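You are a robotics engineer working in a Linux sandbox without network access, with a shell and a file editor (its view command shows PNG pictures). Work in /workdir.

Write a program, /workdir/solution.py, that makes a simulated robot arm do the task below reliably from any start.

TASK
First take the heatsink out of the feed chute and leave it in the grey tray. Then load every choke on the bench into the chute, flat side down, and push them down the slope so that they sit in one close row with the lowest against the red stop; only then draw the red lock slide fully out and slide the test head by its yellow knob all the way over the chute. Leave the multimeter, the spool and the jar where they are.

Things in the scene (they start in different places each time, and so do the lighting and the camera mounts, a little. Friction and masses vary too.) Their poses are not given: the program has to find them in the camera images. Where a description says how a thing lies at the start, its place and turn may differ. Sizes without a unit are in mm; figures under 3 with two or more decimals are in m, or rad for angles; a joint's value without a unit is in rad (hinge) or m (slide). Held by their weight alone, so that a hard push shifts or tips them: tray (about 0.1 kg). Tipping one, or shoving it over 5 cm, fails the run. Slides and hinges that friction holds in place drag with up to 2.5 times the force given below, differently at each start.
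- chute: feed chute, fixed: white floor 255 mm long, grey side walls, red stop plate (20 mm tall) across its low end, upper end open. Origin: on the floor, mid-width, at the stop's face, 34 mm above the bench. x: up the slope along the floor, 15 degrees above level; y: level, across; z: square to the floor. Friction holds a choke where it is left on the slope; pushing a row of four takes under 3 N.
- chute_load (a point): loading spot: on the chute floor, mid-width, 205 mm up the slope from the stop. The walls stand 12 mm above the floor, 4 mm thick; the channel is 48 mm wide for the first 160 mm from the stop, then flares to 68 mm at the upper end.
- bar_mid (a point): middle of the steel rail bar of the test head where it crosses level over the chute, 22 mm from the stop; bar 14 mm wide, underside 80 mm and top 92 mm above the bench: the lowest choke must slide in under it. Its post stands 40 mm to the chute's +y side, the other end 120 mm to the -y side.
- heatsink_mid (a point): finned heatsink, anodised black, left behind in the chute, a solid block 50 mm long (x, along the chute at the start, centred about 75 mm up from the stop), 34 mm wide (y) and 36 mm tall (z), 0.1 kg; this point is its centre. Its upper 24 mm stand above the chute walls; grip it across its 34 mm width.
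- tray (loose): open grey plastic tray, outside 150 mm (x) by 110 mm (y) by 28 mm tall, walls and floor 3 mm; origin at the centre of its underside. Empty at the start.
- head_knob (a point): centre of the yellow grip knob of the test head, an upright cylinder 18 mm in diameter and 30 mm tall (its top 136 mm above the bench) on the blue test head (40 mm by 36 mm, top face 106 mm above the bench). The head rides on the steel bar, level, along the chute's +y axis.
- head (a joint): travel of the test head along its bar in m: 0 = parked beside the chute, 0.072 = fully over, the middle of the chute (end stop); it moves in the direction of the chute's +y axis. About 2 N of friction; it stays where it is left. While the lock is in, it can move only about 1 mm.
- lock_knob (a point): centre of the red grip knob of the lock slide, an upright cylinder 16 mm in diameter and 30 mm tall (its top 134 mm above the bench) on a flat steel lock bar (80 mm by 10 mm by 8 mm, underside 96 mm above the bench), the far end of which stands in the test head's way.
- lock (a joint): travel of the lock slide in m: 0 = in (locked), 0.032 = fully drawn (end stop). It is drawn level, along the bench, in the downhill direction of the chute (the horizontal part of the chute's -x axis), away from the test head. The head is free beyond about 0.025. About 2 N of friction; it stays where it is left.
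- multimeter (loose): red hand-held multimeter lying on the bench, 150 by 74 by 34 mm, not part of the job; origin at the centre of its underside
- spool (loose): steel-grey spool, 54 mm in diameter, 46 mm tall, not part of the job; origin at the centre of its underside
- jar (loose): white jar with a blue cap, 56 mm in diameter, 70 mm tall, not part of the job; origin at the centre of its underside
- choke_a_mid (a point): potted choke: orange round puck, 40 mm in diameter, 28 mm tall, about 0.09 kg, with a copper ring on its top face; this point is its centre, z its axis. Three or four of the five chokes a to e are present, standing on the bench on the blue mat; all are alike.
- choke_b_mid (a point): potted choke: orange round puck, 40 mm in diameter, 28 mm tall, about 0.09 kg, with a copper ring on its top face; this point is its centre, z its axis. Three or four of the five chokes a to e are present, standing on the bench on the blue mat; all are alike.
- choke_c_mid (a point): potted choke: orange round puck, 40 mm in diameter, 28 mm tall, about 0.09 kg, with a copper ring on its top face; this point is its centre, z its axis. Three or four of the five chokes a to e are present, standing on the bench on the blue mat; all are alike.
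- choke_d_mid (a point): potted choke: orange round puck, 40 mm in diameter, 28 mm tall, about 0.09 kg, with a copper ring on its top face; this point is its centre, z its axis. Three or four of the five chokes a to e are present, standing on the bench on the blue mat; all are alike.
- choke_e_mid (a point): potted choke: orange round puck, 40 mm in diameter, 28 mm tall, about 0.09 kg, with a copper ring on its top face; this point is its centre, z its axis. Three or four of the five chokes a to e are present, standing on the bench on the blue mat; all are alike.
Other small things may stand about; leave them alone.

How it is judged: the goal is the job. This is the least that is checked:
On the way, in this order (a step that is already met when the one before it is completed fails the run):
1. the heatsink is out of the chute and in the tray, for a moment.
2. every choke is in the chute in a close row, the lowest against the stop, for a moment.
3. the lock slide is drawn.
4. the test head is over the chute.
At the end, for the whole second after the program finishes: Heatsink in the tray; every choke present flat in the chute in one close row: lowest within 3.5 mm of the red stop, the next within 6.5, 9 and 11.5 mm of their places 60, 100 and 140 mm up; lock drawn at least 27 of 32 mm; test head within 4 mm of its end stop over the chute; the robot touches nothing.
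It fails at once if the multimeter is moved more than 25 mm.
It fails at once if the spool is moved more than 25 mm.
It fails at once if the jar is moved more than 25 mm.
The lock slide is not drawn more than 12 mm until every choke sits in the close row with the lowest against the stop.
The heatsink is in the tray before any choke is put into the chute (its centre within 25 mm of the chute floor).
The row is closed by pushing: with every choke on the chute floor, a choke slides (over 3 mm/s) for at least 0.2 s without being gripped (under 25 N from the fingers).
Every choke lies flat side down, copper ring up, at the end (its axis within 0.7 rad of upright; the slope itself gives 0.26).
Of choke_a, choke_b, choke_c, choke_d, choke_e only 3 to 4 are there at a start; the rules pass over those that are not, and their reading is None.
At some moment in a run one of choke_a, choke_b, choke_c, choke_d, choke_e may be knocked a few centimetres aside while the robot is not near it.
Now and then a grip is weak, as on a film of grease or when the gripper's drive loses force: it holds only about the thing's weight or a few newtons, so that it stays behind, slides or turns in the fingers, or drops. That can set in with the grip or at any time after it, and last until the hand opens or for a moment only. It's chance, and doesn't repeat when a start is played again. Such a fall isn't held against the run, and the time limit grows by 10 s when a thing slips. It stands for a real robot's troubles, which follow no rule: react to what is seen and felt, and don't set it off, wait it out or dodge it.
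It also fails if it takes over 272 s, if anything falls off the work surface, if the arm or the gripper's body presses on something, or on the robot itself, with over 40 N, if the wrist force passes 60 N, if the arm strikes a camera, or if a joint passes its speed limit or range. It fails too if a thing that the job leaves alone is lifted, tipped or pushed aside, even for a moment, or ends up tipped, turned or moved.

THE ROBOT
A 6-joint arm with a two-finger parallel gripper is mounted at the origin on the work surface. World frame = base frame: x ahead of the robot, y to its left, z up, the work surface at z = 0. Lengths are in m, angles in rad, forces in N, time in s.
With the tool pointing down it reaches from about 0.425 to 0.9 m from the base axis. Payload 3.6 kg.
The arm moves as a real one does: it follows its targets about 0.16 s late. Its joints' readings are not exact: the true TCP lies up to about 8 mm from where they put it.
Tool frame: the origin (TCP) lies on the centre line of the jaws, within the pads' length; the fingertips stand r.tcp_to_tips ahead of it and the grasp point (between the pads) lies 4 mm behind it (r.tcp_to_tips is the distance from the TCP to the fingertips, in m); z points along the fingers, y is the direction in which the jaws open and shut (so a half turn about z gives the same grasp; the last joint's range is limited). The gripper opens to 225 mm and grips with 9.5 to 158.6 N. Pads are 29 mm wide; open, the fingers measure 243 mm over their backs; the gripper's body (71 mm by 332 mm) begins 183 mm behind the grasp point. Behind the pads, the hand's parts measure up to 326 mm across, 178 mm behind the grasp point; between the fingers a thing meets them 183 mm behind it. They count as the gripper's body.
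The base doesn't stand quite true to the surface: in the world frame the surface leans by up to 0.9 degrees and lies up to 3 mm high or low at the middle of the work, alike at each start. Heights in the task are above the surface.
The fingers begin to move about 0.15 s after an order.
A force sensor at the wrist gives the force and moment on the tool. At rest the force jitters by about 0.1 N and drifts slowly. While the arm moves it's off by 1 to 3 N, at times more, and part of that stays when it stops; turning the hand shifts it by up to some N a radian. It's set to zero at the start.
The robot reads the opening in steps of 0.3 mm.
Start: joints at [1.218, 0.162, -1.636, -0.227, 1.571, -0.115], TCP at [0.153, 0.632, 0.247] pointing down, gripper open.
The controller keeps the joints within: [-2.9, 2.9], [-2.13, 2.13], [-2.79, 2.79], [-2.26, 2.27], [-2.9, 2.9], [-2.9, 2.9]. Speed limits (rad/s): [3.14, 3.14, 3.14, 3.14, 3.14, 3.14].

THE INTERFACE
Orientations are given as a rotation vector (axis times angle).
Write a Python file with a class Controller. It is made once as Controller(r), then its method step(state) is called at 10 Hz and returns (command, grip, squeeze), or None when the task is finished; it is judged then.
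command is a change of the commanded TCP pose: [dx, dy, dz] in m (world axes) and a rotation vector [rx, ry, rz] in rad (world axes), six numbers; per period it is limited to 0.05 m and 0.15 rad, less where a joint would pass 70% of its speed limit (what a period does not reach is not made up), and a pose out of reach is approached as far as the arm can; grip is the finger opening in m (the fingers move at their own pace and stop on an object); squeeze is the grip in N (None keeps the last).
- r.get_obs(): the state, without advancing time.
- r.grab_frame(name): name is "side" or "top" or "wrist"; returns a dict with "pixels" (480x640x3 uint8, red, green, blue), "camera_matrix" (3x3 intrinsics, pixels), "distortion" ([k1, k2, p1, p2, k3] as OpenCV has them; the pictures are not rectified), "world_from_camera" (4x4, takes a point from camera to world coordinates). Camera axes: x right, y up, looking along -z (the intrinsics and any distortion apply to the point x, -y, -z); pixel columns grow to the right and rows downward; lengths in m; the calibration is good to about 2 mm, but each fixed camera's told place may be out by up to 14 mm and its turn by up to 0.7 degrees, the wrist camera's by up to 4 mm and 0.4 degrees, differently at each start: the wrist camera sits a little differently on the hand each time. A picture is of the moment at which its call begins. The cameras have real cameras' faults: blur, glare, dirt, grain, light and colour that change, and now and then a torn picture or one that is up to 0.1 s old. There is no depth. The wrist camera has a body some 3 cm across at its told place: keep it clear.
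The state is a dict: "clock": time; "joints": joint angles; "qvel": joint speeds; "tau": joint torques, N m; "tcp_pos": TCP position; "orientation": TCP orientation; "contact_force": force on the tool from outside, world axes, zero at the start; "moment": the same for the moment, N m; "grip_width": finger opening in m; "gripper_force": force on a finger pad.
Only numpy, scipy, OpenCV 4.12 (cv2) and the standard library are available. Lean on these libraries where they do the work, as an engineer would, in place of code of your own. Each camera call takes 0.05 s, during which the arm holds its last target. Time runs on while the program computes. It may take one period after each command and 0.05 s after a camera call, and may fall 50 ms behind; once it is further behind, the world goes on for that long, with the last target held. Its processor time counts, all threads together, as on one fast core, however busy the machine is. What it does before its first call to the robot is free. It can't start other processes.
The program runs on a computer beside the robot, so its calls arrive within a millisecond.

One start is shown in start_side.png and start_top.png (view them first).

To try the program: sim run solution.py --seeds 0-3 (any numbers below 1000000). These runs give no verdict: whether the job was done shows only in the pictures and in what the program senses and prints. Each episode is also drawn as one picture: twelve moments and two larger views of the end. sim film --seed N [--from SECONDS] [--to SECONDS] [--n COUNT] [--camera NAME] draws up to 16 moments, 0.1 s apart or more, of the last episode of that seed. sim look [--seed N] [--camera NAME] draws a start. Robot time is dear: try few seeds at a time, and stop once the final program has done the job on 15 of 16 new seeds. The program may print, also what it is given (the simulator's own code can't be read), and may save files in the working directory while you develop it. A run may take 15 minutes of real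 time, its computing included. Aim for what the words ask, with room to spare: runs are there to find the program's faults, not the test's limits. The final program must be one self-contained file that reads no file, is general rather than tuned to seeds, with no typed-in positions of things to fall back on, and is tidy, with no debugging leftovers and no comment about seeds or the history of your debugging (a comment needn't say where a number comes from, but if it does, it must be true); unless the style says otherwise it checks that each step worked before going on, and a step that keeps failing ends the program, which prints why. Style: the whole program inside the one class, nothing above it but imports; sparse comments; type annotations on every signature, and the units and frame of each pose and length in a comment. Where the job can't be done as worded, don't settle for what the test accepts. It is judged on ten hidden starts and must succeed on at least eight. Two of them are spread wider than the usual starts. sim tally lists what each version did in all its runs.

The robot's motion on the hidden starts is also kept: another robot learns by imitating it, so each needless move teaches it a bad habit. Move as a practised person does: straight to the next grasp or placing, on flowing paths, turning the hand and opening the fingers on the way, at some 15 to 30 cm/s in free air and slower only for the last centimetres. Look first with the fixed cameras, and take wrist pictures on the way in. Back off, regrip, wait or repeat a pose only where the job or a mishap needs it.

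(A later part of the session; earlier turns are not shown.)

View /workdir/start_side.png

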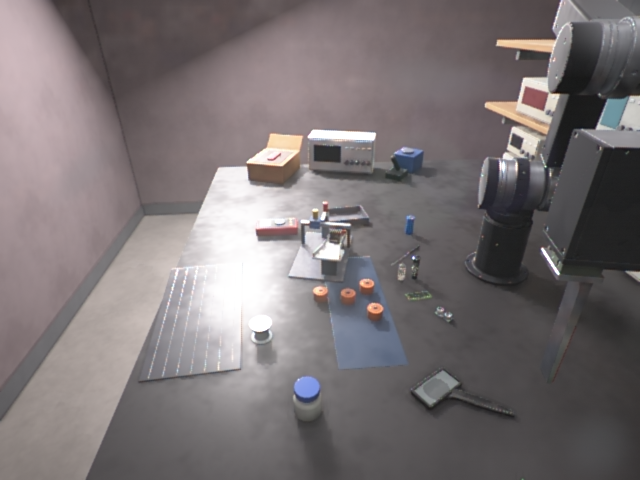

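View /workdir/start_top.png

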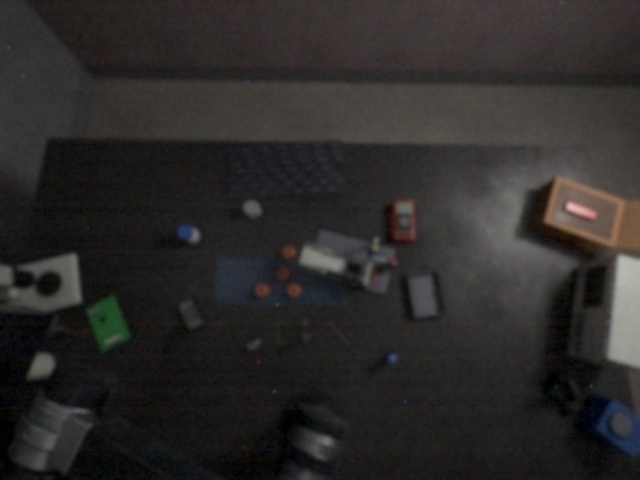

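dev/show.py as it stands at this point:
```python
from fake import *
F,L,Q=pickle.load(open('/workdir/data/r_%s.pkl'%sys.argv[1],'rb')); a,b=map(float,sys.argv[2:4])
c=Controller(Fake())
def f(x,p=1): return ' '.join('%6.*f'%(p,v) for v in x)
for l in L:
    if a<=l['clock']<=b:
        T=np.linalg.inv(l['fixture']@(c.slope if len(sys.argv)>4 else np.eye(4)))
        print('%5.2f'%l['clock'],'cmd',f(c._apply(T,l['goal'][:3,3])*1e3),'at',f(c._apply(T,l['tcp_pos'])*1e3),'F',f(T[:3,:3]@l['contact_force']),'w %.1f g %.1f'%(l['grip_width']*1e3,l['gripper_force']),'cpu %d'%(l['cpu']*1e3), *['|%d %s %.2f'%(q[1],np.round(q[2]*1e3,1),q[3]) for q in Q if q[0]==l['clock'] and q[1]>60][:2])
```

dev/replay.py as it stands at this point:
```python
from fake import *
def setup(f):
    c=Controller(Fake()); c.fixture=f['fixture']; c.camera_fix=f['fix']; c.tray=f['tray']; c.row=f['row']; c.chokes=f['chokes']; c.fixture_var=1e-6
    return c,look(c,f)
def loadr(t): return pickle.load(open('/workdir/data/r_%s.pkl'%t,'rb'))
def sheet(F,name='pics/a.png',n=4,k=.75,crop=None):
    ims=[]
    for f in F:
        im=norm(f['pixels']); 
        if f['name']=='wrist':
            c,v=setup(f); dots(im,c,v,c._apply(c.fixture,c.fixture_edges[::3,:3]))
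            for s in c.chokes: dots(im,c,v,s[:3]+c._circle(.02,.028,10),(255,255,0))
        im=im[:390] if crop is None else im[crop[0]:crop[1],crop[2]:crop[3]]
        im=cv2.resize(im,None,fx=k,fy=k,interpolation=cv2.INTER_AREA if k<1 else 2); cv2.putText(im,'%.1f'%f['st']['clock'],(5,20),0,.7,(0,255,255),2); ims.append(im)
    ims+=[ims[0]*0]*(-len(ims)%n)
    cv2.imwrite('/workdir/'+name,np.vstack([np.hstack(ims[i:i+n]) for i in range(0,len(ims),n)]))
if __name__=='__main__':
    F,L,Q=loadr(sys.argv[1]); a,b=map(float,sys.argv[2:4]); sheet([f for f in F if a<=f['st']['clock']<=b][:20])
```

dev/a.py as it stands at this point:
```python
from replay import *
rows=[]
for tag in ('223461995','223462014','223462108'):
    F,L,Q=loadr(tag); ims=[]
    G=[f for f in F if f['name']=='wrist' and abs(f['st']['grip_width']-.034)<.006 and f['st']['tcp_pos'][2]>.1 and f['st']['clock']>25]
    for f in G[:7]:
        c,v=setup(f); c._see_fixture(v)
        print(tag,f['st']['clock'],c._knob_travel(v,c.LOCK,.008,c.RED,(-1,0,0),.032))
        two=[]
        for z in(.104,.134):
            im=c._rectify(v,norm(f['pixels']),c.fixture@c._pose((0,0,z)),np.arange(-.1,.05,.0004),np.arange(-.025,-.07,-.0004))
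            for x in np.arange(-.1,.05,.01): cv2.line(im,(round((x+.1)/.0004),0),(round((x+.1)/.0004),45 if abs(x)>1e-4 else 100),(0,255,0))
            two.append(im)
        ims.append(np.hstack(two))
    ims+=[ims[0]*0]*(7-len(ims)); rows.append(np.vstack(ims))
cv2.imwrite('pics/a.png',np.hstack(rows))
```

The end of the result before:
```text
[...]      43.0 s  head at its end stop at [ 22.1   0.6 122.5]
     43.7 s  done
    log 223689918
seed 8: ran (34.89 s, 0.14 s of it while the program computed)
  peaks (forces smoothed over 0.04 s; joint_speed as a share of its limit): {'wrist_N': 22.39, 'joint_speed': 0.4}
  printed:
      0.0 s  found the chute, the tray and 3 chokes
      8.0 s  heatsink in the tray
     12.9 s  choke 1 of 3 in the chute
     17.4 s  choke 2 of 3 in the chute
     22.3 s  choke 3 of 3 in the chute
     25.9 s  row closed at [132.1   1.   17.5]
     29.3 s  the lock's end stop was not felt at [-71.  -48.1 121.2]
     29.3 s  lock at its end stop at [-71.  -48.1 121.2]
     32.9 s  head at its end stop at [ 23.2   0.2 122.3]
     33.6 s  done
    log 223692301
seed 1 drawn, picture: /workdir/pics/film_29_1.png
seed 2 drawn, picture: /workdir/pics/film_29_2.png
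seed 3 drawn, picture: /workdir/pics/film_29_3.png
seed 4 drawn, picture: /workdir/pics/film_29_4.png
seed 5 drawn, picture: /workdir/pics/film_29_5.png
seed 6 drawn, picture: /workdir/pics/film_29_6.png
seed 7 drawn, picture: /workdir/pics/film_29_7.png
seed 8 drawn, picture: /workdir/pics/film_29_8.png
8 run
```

View /workdir/pics/film_29_6.png

```bash
cd /workdir; python3 dev/show.py 223684251 12.5 14.3 c; echo; python3 dev/show.py 223684251 20 22.5 c; echo; python3 dev/show.py 223684251 44 48.5; echo; python3 dev/show.py 223692301 27.5 29.5; python3 dev/replay.py 223684251 2 24; cp pics/a.png pics/b.png; python3 dev/replay.py 223689918 2 14; cat > dev/a.py <<'E'
from replay import *
for t in('223684251','223689918'):
  F,L,Q=loadr(t)
  for f in F[3:]:
    if f['st']['clock']<27: c,v=setup(f); print(round(f['st']['clock'],1),len(f['chokes']),(np.array(f['chokes']).reshape(-1,3)[:,:2]*1e3).round().astype(int).tolist(),len(c._bench_discs(v,.12)),len(c._see_chokes(v)))
E
python3 dev/a.py
```

View /workdir/pics/b.png

View /workdir/pics/a.png

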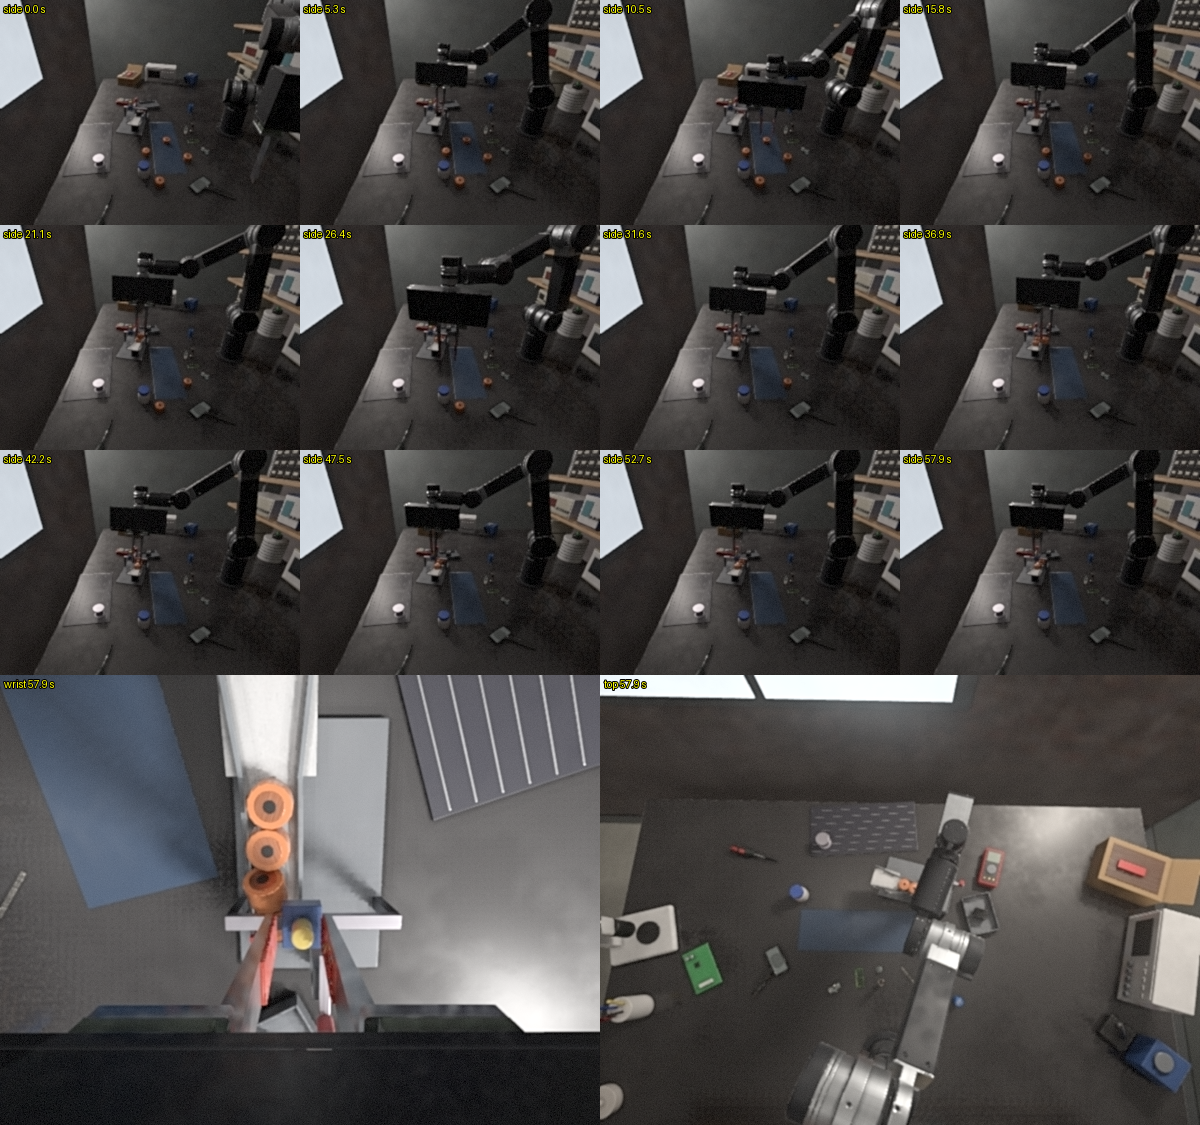

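```text
12.53 cmd  185.5   81.9   82.7 at  224.2  140.4   70.3 F    0.6    0.3   -0.8 w 39.5 g 14.0 cpu 0
12.62 cmd  170.0   59.0   86.9 at  209.0  117.8   74.9 F   -0.6   -0.9   -0.2 w 39.5 g 14.0 cpu 0
12.72 cmd  154.5   36.1   90.4 at  193.6   95.0   79.3 F   -1.0    1.6   -0.3 w 39.5 g 14.0 cpu 0
12.82 cmd  141.2   16.5   88.2 at  178.1   72.1   83.6 F   -0.1    1.0   -0.5 w 39.5 g 14.0 cpu 0
12.93 cmd  133.1    4.5   79.0 at  162.7   49.3   87.2 F   -1.1   -0.1    1.0 w 39.5 g 14.0 cpu 0
13.03 cmd  130.1    0.1   62.7 at  148.6   28.9   87.1 F   -2.3   -3.3    2.3 w 39.5 g 14.0 cpu 0
13.12 cmd  130.0   -0.0   48.2 at  138.1   16.8   79.1 F   -1.7   -2.2    0.5 w 39.5 g 14.0 cpu 0
13.22 cmd  130.0   -0.0   40.7 at  132.7    7.1   68.2 F   -2.3   -1.9   -2.1 w 39.5 g 14.0 cpu 0
13.32 cmd  130.0   -0.0   36.2 at  130.4    0.7   57.7 F   -1.0   -1.4   -1.4 w 39.5 g 14.0 cpu 0
13.43 cmd  130.0   -0.0   31.7 at  128.1   -0.0   47.9 F   -1.2    0.2   -2.0 w 39.5 g 14.0 cpu 0
13.53 cmd  130.0   -0.0   27.2 at  128.2   -0.5   41.2 F   -0.2    0.3   -1.3 w 39.5 g 14.0 cpu 0
13.62 cmd  130.0   -0.0   23.7 at  128.8   -0.5   35.7 F   -0.0    0.1   -0.9 w 39.5 g 14.0 cpu 0
13.72 cmd  130.0   -0.0   23.3 at  129.5   -0.3   30.6 F   -0.1   -0.2   -1.0 w 39.5 g 14.0 cpu 0
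13.82 cmd  130.0   -0.0   23.3 at  129.9   -0.1   26.4 F   -0.1   -0.2   -1.3 w 39.5 g 14.0 cpu 0
13.93 cmd  130.1    0.0   24.5 at  130.1    0.0   24.5 F   -3.2    4.4    6.0 w 39.5 g 14.0 cpu 0
14.03 cmd  130.7   -0.4   24.3 at  130.8   -0.8   24.3 F   -0.9    2.2    4.3 w 39.5 g 14.0 cpu 10 |293 [-0.5 -0.5 -0.   0.   0.   0.2] 1.00
14.18 cmd  130.7   -0.3   27.1 at  131.2   -0.8   24.3 F    0.6   -0.1    1.1 w 47.8 g 0.0 cpu 0
14.28 cmd  130.7   -0.3   32.9 at  131.2   -0.8   24.3 F    0.1   -0.0    0.6 w 54.9 g 0.0 cpu 0

20.07 cmd  378.1  107.0    5.5 at  361.4  111.4  -63.1 F    0.1   -0.2   -1.7 w 39.5 g 14.0 cpu 0
20.18 cmd  373.1  102.9   27.1 at  368.5  111.0  -38.3 F    1.7    0.1   -0.0 w 39.5 g 14.0 cpu 0
20.27 cmd  359.3   95.9   42.9 at  373.9  109.8  -12.0 F    2.1    1.3    0.4 w 39.5 g 14.0 cpu 0
20.38 cmd  336.3   85.9   53.1 at  372.8  106.5   11.5 F    3.6    1.4    0.8 w 39.5 g 14.0 cpu 0
20.48 cmd  311.2   75.4   59.8 at  363.1  100.7   29.9 F    4.2    0.9    1.4 w 39.5 g 14.0 cpu 0
20.57 cmd  286.1   65.0   66.4 at  345.9   90.7   44.3 F    1.4    0.7    0.7 w 39.5 g 14.0 cpu 0
20.68 cmd  261.0   54.6   73.1 at  324.3   77.9   56.0 F    1.0    0.4    0.8 w 39.5 g 14.0 cpu 0
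20.77 cmd  235.9   44.1   79.7 at  299.3   67.7   63.1 F   -0.4    0.3    0.1 w 39.5 g 14.0 cpu 0
20.88 cmd  210.8   33.7   86.4 at  274.3   56.9   70.0 F   -0.1    0.4    0.5 w 39.5 g 14.0 cpu 0
20.98 cmd  185.6   23.2   93.0 at  248.8   47.9   76.3 F    1.0   -0.3    0.2 w 39.5 g 14.0 cpu 0
21.07 cmd  161.2   13.1   97.1 at  223.3   40.3   82.2 F   -0.5    0.4   -1.1 w 39.5 g 14.0 cpu 0
21.18 cmd  142.9    5.5   93.4 at  198.5   30.0   89.0 F   -1.0    0.4   -0.5 w 39.5 g 14.0 cpu 0
21.27 cmd  132.6    1.2   82.1 at  174.3   19.8   93.8 F   -1.1   -0.5    0.8 w 39.5 g 14.0 cpu 0
21.38 cmd  129.7   -0.0   63.2 at  153.9   12.3   92.8 F   -1.7   -2.8    4.1 w 39.5 g 14.0 cpu 0
21.48 cmd  129.7   -0.0   48.6 at  140.4    6.0   85.7 F   -2.2   -2.0    1.5 w 39.5 g 14.0 cpu 0
21.57 cmd  129.7   -0.0   40.9 at  134.0   -0.6   74.4 F   -1.9   -1.4    1.3 w 39.5 g 14.0 cpu 0
21.68 cmd  129.7   -0.0   36.4 at  130.9   -1.1   59.2 F   -0.6   -0.1   -2.1 w 39.5 g 14.0 cpu 0
21.77 cmd  129.7   -0.0   31.9 at  129.5   -1.9   49.4 F    4.1    1.1    7.2 w 39.5 g 14.0 cpu 0
21.88 cmd  129.3   -2.5   43.2 at  129.3   -2.5   43.2 F    2.7   -0.1    4.7 w 39.5 g 14.0 cpu 0
21.98 cmd  129.2   -2.6   43.2 at  129.0   -2.0   38.5 F    2.2   -0.4   -0.1 w 39.5 g 14.0 cpu 9 |293 [ 0.   0.1 -0.   0.   0.   0.6] 1.00
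22.12 cmd  129.2   -2.5   46.0 at  128.9   -0.3   37.4 F   -0.3    0.1   -0.5 w 48.0 g 0.0 cpu 0
22.23 cmd  129.2   -2.5   51.7 at  129.1    0.8   37.8 F   -0.3    0.4   -0.6 w 54.9 g 0.0 cpu 0
22.32 cmd  129.3   -2.5   62.8 at  130.0   -0.2   41.6 F    0.2    1.0    0.1 w 58.9 g 0.0 cpu 0
22.43 cmd  129.3   -2.4   78.9 at  130.5   -1.0   47.7 F    0.4   -0.0   -1.3 w 64.9 g 0.0 cpu 0

44.02 cmd  -50.8  -47.5  121.0 at  -42.1  -48.2  122.1 F    4.3   -8.0   -5.8 w 15.7 g 12.0 cpu 0
44.12 cmd  -58.8  -47.7  121.0 at  -43.5  -48.2  122.0 F    6.1  -10.4    1.8 w 15.7 g 12.0 cpu 0
44.23 cmd  -66.8  -47.8  121.0 at  -47.8  -48.1  121.9 F    6.1  -13.1    9.1 w 15.7 g 12.0 cpu 0
44.33 cmd  -70.9  -47.8  121.0 at  -54.3  -48.1  121.9 F    4.8  -15.3   13.8 w 15.7 g 12.0 cpu 0
44.42 cmd  -72.3  -47.9  121.0 at  -61.7  -48.2  121.9 F    4.5  -11.7   15.7 w 15.7 g 12.0 cpu 0
44.52 cmd  -73.7  -47.9  121.0 at  -67.1  -48.3  121.9 F    3.8   -8.7   16.5 w 15.7 g 12.0 cpu 0
44.62 cmd  -75.1  -47.9  121.0 at  -70.1  -48.4  121.9 F    4.5   -6.9   17.5 w 15.7 g 12.0 cpu 0
44.73 cmd  -76.5  -47.9  121.0 at  -71.8  -48.4  121.9 F    4.6   -6.5   16.9 w 15.7 g 12.0 cpu 0
44.83 cmd  -77.9  -48.0  121.0 at  -73.2  -48.4  121.8 F    8.5   -6.8   15.0 w 15.7 g 12.0 cpu 0
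44.92 cmd  -73.8  -48.4  121.5 at  -73.8  -48.4  121.5 F   10.5   -7.5   13.2 w 15.7 g 12.0 cpu 0
45.02 cmd  -73.8  -48.4  121.5 at  -74.3  -48.4  121.3 F   10.5   -7.6   12.9 w 15.7 g 12.0 cpu 0
45.12 cmd  -73.8  -48.4  121.5 at  -74.6  -48.2  121.1 F    1.9   -0.8   -0.0 w 18.6 g 0.0 cpu 0
45.23 cmd  -73.9  -48.4  124.2 at  -74.6  -48.1  121.1 F    0.4    0.4   -1.1 w 30.3 g 0.0 cpu 1
45.33 cmd  -73.9  -48.3  129.9 at  -74.6  -48.1  121.1 F    0.1    0.3   -1.0 w 36.9 g 0.0 cpu 0
45.42 cmd  -73.9  -48.3  140.9 at  -74.4  -47.4  120.6 F    0.1   -0.6    0.8 w 37.8 g 0.0 cpu 0
45.52 cmd  -70.3  -49.1  154.6 at  -73.7  -44.7  121.8 F    0.6    0.6   -3.2 w 38.0 g 0.0 cpu 0
45.62 cmd  -56.3  -52.6  163.3 at  -74.1  -46.0  132.4 F    0.7    0.1   -0.9 w 38.0 g 0.0 cpu 0
45.73 cmd  -33.4  -58.3  167.0 at  -72.7  -47.7  145.9 F   -2.5    0.6    1.8 w 38.0 g 0.0 cpu 0
45.83 cmd   -7.5  -64.8  166.4 at  -63.1  -50.7  156.5 F   -3.1    1.2    1.9 w 38.0 g 0.0 cpu 0
45.92 cmd   15.3  -70.5  158.4 at  -44.0  -55.7  163.5 F   -1.1   -0.4   -0.0 w 38.0 g 0.0 cpu 12 |293 [ 0.4  0.   0.  -0.  -0.  -1.7] 0.81
46.08 cmd   21.1  -72.0  146.1 at  -13.4  -64.5  170.1 F   -1.1   -0.1    3.8 w 38.0 g 0.0 cpu 0
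46.17 cmd   21.2  -72.0  135.0 at    5.1  -66.5  163.1 F    3.5    1.5   -2.5 w 38.0 g 0.0 cpu 0
46.27 cmd   21.2  -72.0  128.0 at   16.3  -73.0  156.0 F    1.7   -2.2    2.8 w 38.0 g 0.0 cpu 13 |293 [-0.1  0.1  0.  -0.  -0.  -2.7] 0.88
46.42 cmd   21.2  -72.0  123.7 at   21.0  -73.4  140.2 F    0.3   -0.2   -0.7 w 38.0 g 0.0 cpu 0
46.52 cmd   21.2  -72.0  123.0 at   21.3  -73.0  132.9 F   -0.4    0.2   -0.2 w 38.0 g 0.0 cpu 0
46.62 cmd   21.2  -72.0  123.0 at   21.4  -72.5  127.2 F    0.1    0.3   -1.0 w 38.0 g 0.0 cpu 0
46.73 cmd   21.2  -72.0  123.0 at   21.2  -72.2  124.6 F    0.1    0.1   -0.4 w 38.0 g 0.0 cpu 0
46.83 cmd   21.4  -72.4  123.0 at   21.4  -72.7  124.0 F   -0.1    0.0   -0.2 w 35.2 g 0.0 cpu 9 |293 [-0.4 -0.1  0.  -0.  -0.  -1.3] 0.92
46.98 cmd   21.4  -69.7  123.0 at   21.5  -72.6  123.8 F    0.0    0.1    1.7 w 17.7 g 12.2 cpu 0
47.08 cmd   21.4  -64.0  123.0 at   21.5  -72.6  123.7 F    0.3    0.4    7.2 w 17.7 g 12.0 cpu 0
47.17 cmd   21.4  -56.0  123.0 at   21.5  -72.2  122.9 F    0.0   -4.2   16.1 w 17.7 g 12.0 cpu 0
47.27 cmd   21.4  -48.0  123.0 at   21.9  -68.1  121.9 F   -1.2   -3.6   16.3 w 17.7 g 12.0 cpu 0
47.38 cmd   21.3  -40.0  123.0 at   22.0  -61.4  121.7 F   -3.7   -3.0   16.0 w 17.7 g 12.0 cpu 0
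47.48 cmd   21.3  -32.0  123.0 at   22.1  -53.6  121.7 F   -6.6   -2.8   15.1 w 17.7 g 12.0 cpu 0
47.58 cmd   21.3  -24.0  123.0 at   22.1  -45.6  121.6 F   -8.8   -2.3   14.7 w 17.7 g 12.0 cpu 0
47.67 cmd   21.3  -16.0  123.0 at   22.1  -37.6  121.6 F   -9.9   -6.5   11.0 w 17.7 g 12.0 cpu 0
47.77 cmd   21.3   -8.0  123.0 at   22.1  -29.8  121.6 F  -10.0  -10.7    7.7 w 17.7 g 12.0 cpu 0
47.88 cmd   22.0  -22.5  121.9 at   22.0  -22.5  121.9 F   -8.6  -24.6   -4.8 w 20.9 g 12.2 cpu 0
47.98 cmd   22.0  -22.5  121.9 at   22.1  -16.3  121.7 F  -10.1  -17.9   -1.2 w 32.6 g 11.4 cpu 0
48.08 cmd   22.0  -22.5  121.9 at   22.3  -16.8  120.4 F    0.4    0.1   -0.1 w 34.6 g 0.0 cpu 0
48.17 cmd   22.0  -22.5  124.6 at   22.3  -18.7  119.3 F    0.4   -0.0   -0.7 w 37.5 g 0.0 cpu 23 |293 [ 0.1  0.1 -0.  -0.   0.  -0.7] 0.84
48.33 cmd   22.0  -22.5  130.3 at   22.0  -21.2  121.3 F    0.4    0.4    0.1 w 38.0 g 0.0 cpu 0
48.42 cmd   22.0  -22.5  141.5 at   21.9  -21.5  122.3 F    0.5    0.1    0.1 w 38.0 g 0.0 cpu 0

27.54 cmd  -41.0  -48.0  121.0 at  -41.2  -50.2  131.6 F    0.2   -0.3   -0.1 w 38.0 g 0.0 cpu 0
27.64 cmd  -41.0  -48.0  121.0 at  -40.9  -49.2  125.7 F    0.2    0.0   -0.8 w 38.0 g 0.0 cpu 0
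27.74 cmd  -41.0  -48.0  121.0 at  -40.8  -48.7  123.0 F    0.2    0.1   -0.2 w 38.0 g 0.0 cpu 0
27.84 cmd  -41.5  -47.5  121.0 at  -41.3  -48.0  122.2 F   -0.0   -0.2   -0.1 w 35.2 g 0.0 cpu 8 |293 [ 0.7  0.5  0.  -0.  -0.  -0.3] 0.93
27.99 cmd  -41.5  -47.5  121.0 at  -41.2  -47.9  121.9 F   -1.3   -1.1   -2.0 w 16.9 g 2.5 cpu 0
28.09 cmd  -44.3  -47.5  121.0 at  -41.3  -48.3  122.0 F    2.1   -8.7   -3.7 w 15.7 g 12.0 cpu 0
28.19 cmd  -50.0  -47.6  121.0 at  -41.3  -48.3  122.0 F    3.4   -9.0   -3.6 w 15.7 g 12.0 cpu 0
28.29 cmd  -58.0  -47.7  121.0 at  -42.7  -48.2  121.9 F    5.7  -11.0    5.4 w 15.7 g 12.0 cpu 0
28.39 cmd  -66.0  -47.8  121.0 at  -46.7  -48.1  121.8 F    5.9  -16.1   13.7 w 15.7 g 12.0 cpu 0
28.49 cmd  -70.7  -47.9  121.0 at  -53.3  -48.3  121.8 F    5.4  -11.9   14.2 w 15.7 g 12.0 cpu 0
28.59 cmd  -72.1  -47.9  121.0 at  -60.9  -48.5  121.8 F    4.6   -5.8   16.6 w 15.7 g 12.0 cpu 0
28.69 cmd  -73.5  -47.9  121.0 at  -67.0  -48.6  121.8 F    3.9   -0.4   18.8 w 15.7 g 12.0 cpu 0
28.79 cmd  -69.9  -48.6  121.7 at  -69.9  -48.6  121.7 F   10.2   -0.7   15.9 w 15.7 g 12.0 cpu 0
28.89 cmd  -69.9  -48.6  121.7 at  -70.7  -48.5  121.3 F    9.6   -4.4   13.5 w 15.7 g 12.0 cpu 0
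28.99 cmd  -69.9  -48.6  121.7 at  -70.9  -48.3  121.2 F    2.4   -1.3    0.7 w 18.6 g 0.0 cpu 0
29.09 cmd  -69.9  -48.6  121.7 at  -70.9  -48.3  121.2 F    0.6    0.0   -0.7 w 30.3 g 0.0 cpu 0
29.19 cmd  -69.9  -48.6  121.7 at  -70.9  -48.3  121.1 F    0.1    0.3   -0.8 w 36.9 g 0.0 cpu 0
29.29 cmd  -70.1  -48.4  124.4 at  -71.0  -48.1  121.2 F    0.2    0.2   -0.6 w 37.8 g 0.0 cpu 19 |293 [ 0.3  0.2  0.  -0.  -0.  -0.4] 0.92
29.44 cmd  -70.1  -48.4  130.1 at  -71.0  -48.1  121.2 F    0.1   -0.1   -0.0 w 38.0 g 0.0 cpu 0
2.7 4 [[344, 256], [568, 204], [516, 400], [444, 112]] 4 4
3.1 4 [[514, 411], [347, 264], [440, 121], [567, 213]] 4 4
3.4 4 [[348, 265], [515, 412], [568, 214], [441, 122]] 4 4
3.8 4 [[442, 122], [348, 266], [514, 412], [568, 214]] 3 3
4.1 4 [[442, 122], [568, 215], [347, 267], [514, 412]] 3 3
4.5 3 [[442, 123], [569, 216], [514, 412]] 2 1
5.0 3 [[443, 124], [569, 216], [514, 412]] 1 1
6.3 3 [[443, 124], [569, 216], [514, 412]] 1 0
6.6 3 [[443, 124], [569, 216], [514, 412]] 0 0
7.0 3 [[443, 124], [569, 216], [514, 412]] 0 0
9.7 3 [[443, 124], [569, 216], [514, 412]] 1 1
10.1 3 [[442, 124], [569, 216], [514, 412]] 3 3
10.4 4 [[348, 268], [442, 121], [568, 215], [514, 412]] 3 3
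11.1 4 [[349, 265], [442, 120], [568, 213], [514, 412]] 3 3
14.0 3 [[349, 264], [568, 213], [514, 412]] 2 0
17.9 3 [[349, 264], [568, 213], [514, 412]] 2 2
18.2 3 [[347, 267], [568, 216], [514, 412]] 3 3
18.6 3 [[513, 414], [347, 264], [568, 212]] 3 3
19.2 3 [[514, 411], [347, 263], [568, 212]] 4 1
22.0 0 [] 1 0
23.0 0 [] 1 1
24.0 1 [[348, 270]] 1 0
25.6 1 [[348, 270]] 2 2
26.6 2 [[347, 265], [513, 413]] 2 2
26.9 2 [[347, 261], [513, 413]] 1 1
2.5 4 [[548, 280], [480, -32], [396, 168], [468, 220]] 3 3
2.8 4 [[540, 287], [467, 227], [394, 176], [480, -32]] 3 3
3.2 4 [[541, 288], [467, 227], [396, 176], [480, -32]] 3 3
3.5 4 [[397, 176], [541, 288], [468, 227], [480, -32]] 3 3
3.9 4 [[396, 177], [541, 289], [467, 228], [480, -32]] 4 3
4.2 3 [[396, 178], [467, 229], [477, -26]] 3 2
4.9 2 [[477, -27], [397, 178]] 3 1
6.3 2 [[477, -27], [397, 178]] 1 1
6.7 2 [[478, -27], [397, 178]] 1 0
7.0 2 [[478, -27], [397, 178]] 0 0
9.2 2 [[478, -27], [397, 178]] 1 1
9.5 2 [[478, -24], [397, 178]] 2 1
9.9 2 [[477, -27], [397, 178]] 2 2
10.5 2 [[477, -27], [397, 177]] 2 2
12.9 1 [[396, 177]] 3 2
14.2 1 [[396, 177]] 3 3
14.6 3 [[540, 290], [396, 176], [467, 229]] 3 3
14.9 3 [[539, 289], [466, 227], [396, 175]] 3 3
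15.6 3 [[540, 287], [396, 175], [466, 227]] 3 3
18.6 2 [[540, 287], [467, 227]] 2 1
22.3 2 [[540, 287], [467, 227]] 2 2
22.6 2 [[540, 290], [467, 228]] 2 2
23.0 2 [[540, 288], [467, 227]] 2 2
23.6 2 [[467, 226], [540, 287]] 2 2
26.7 1 [[541, 287]] 1 0
```

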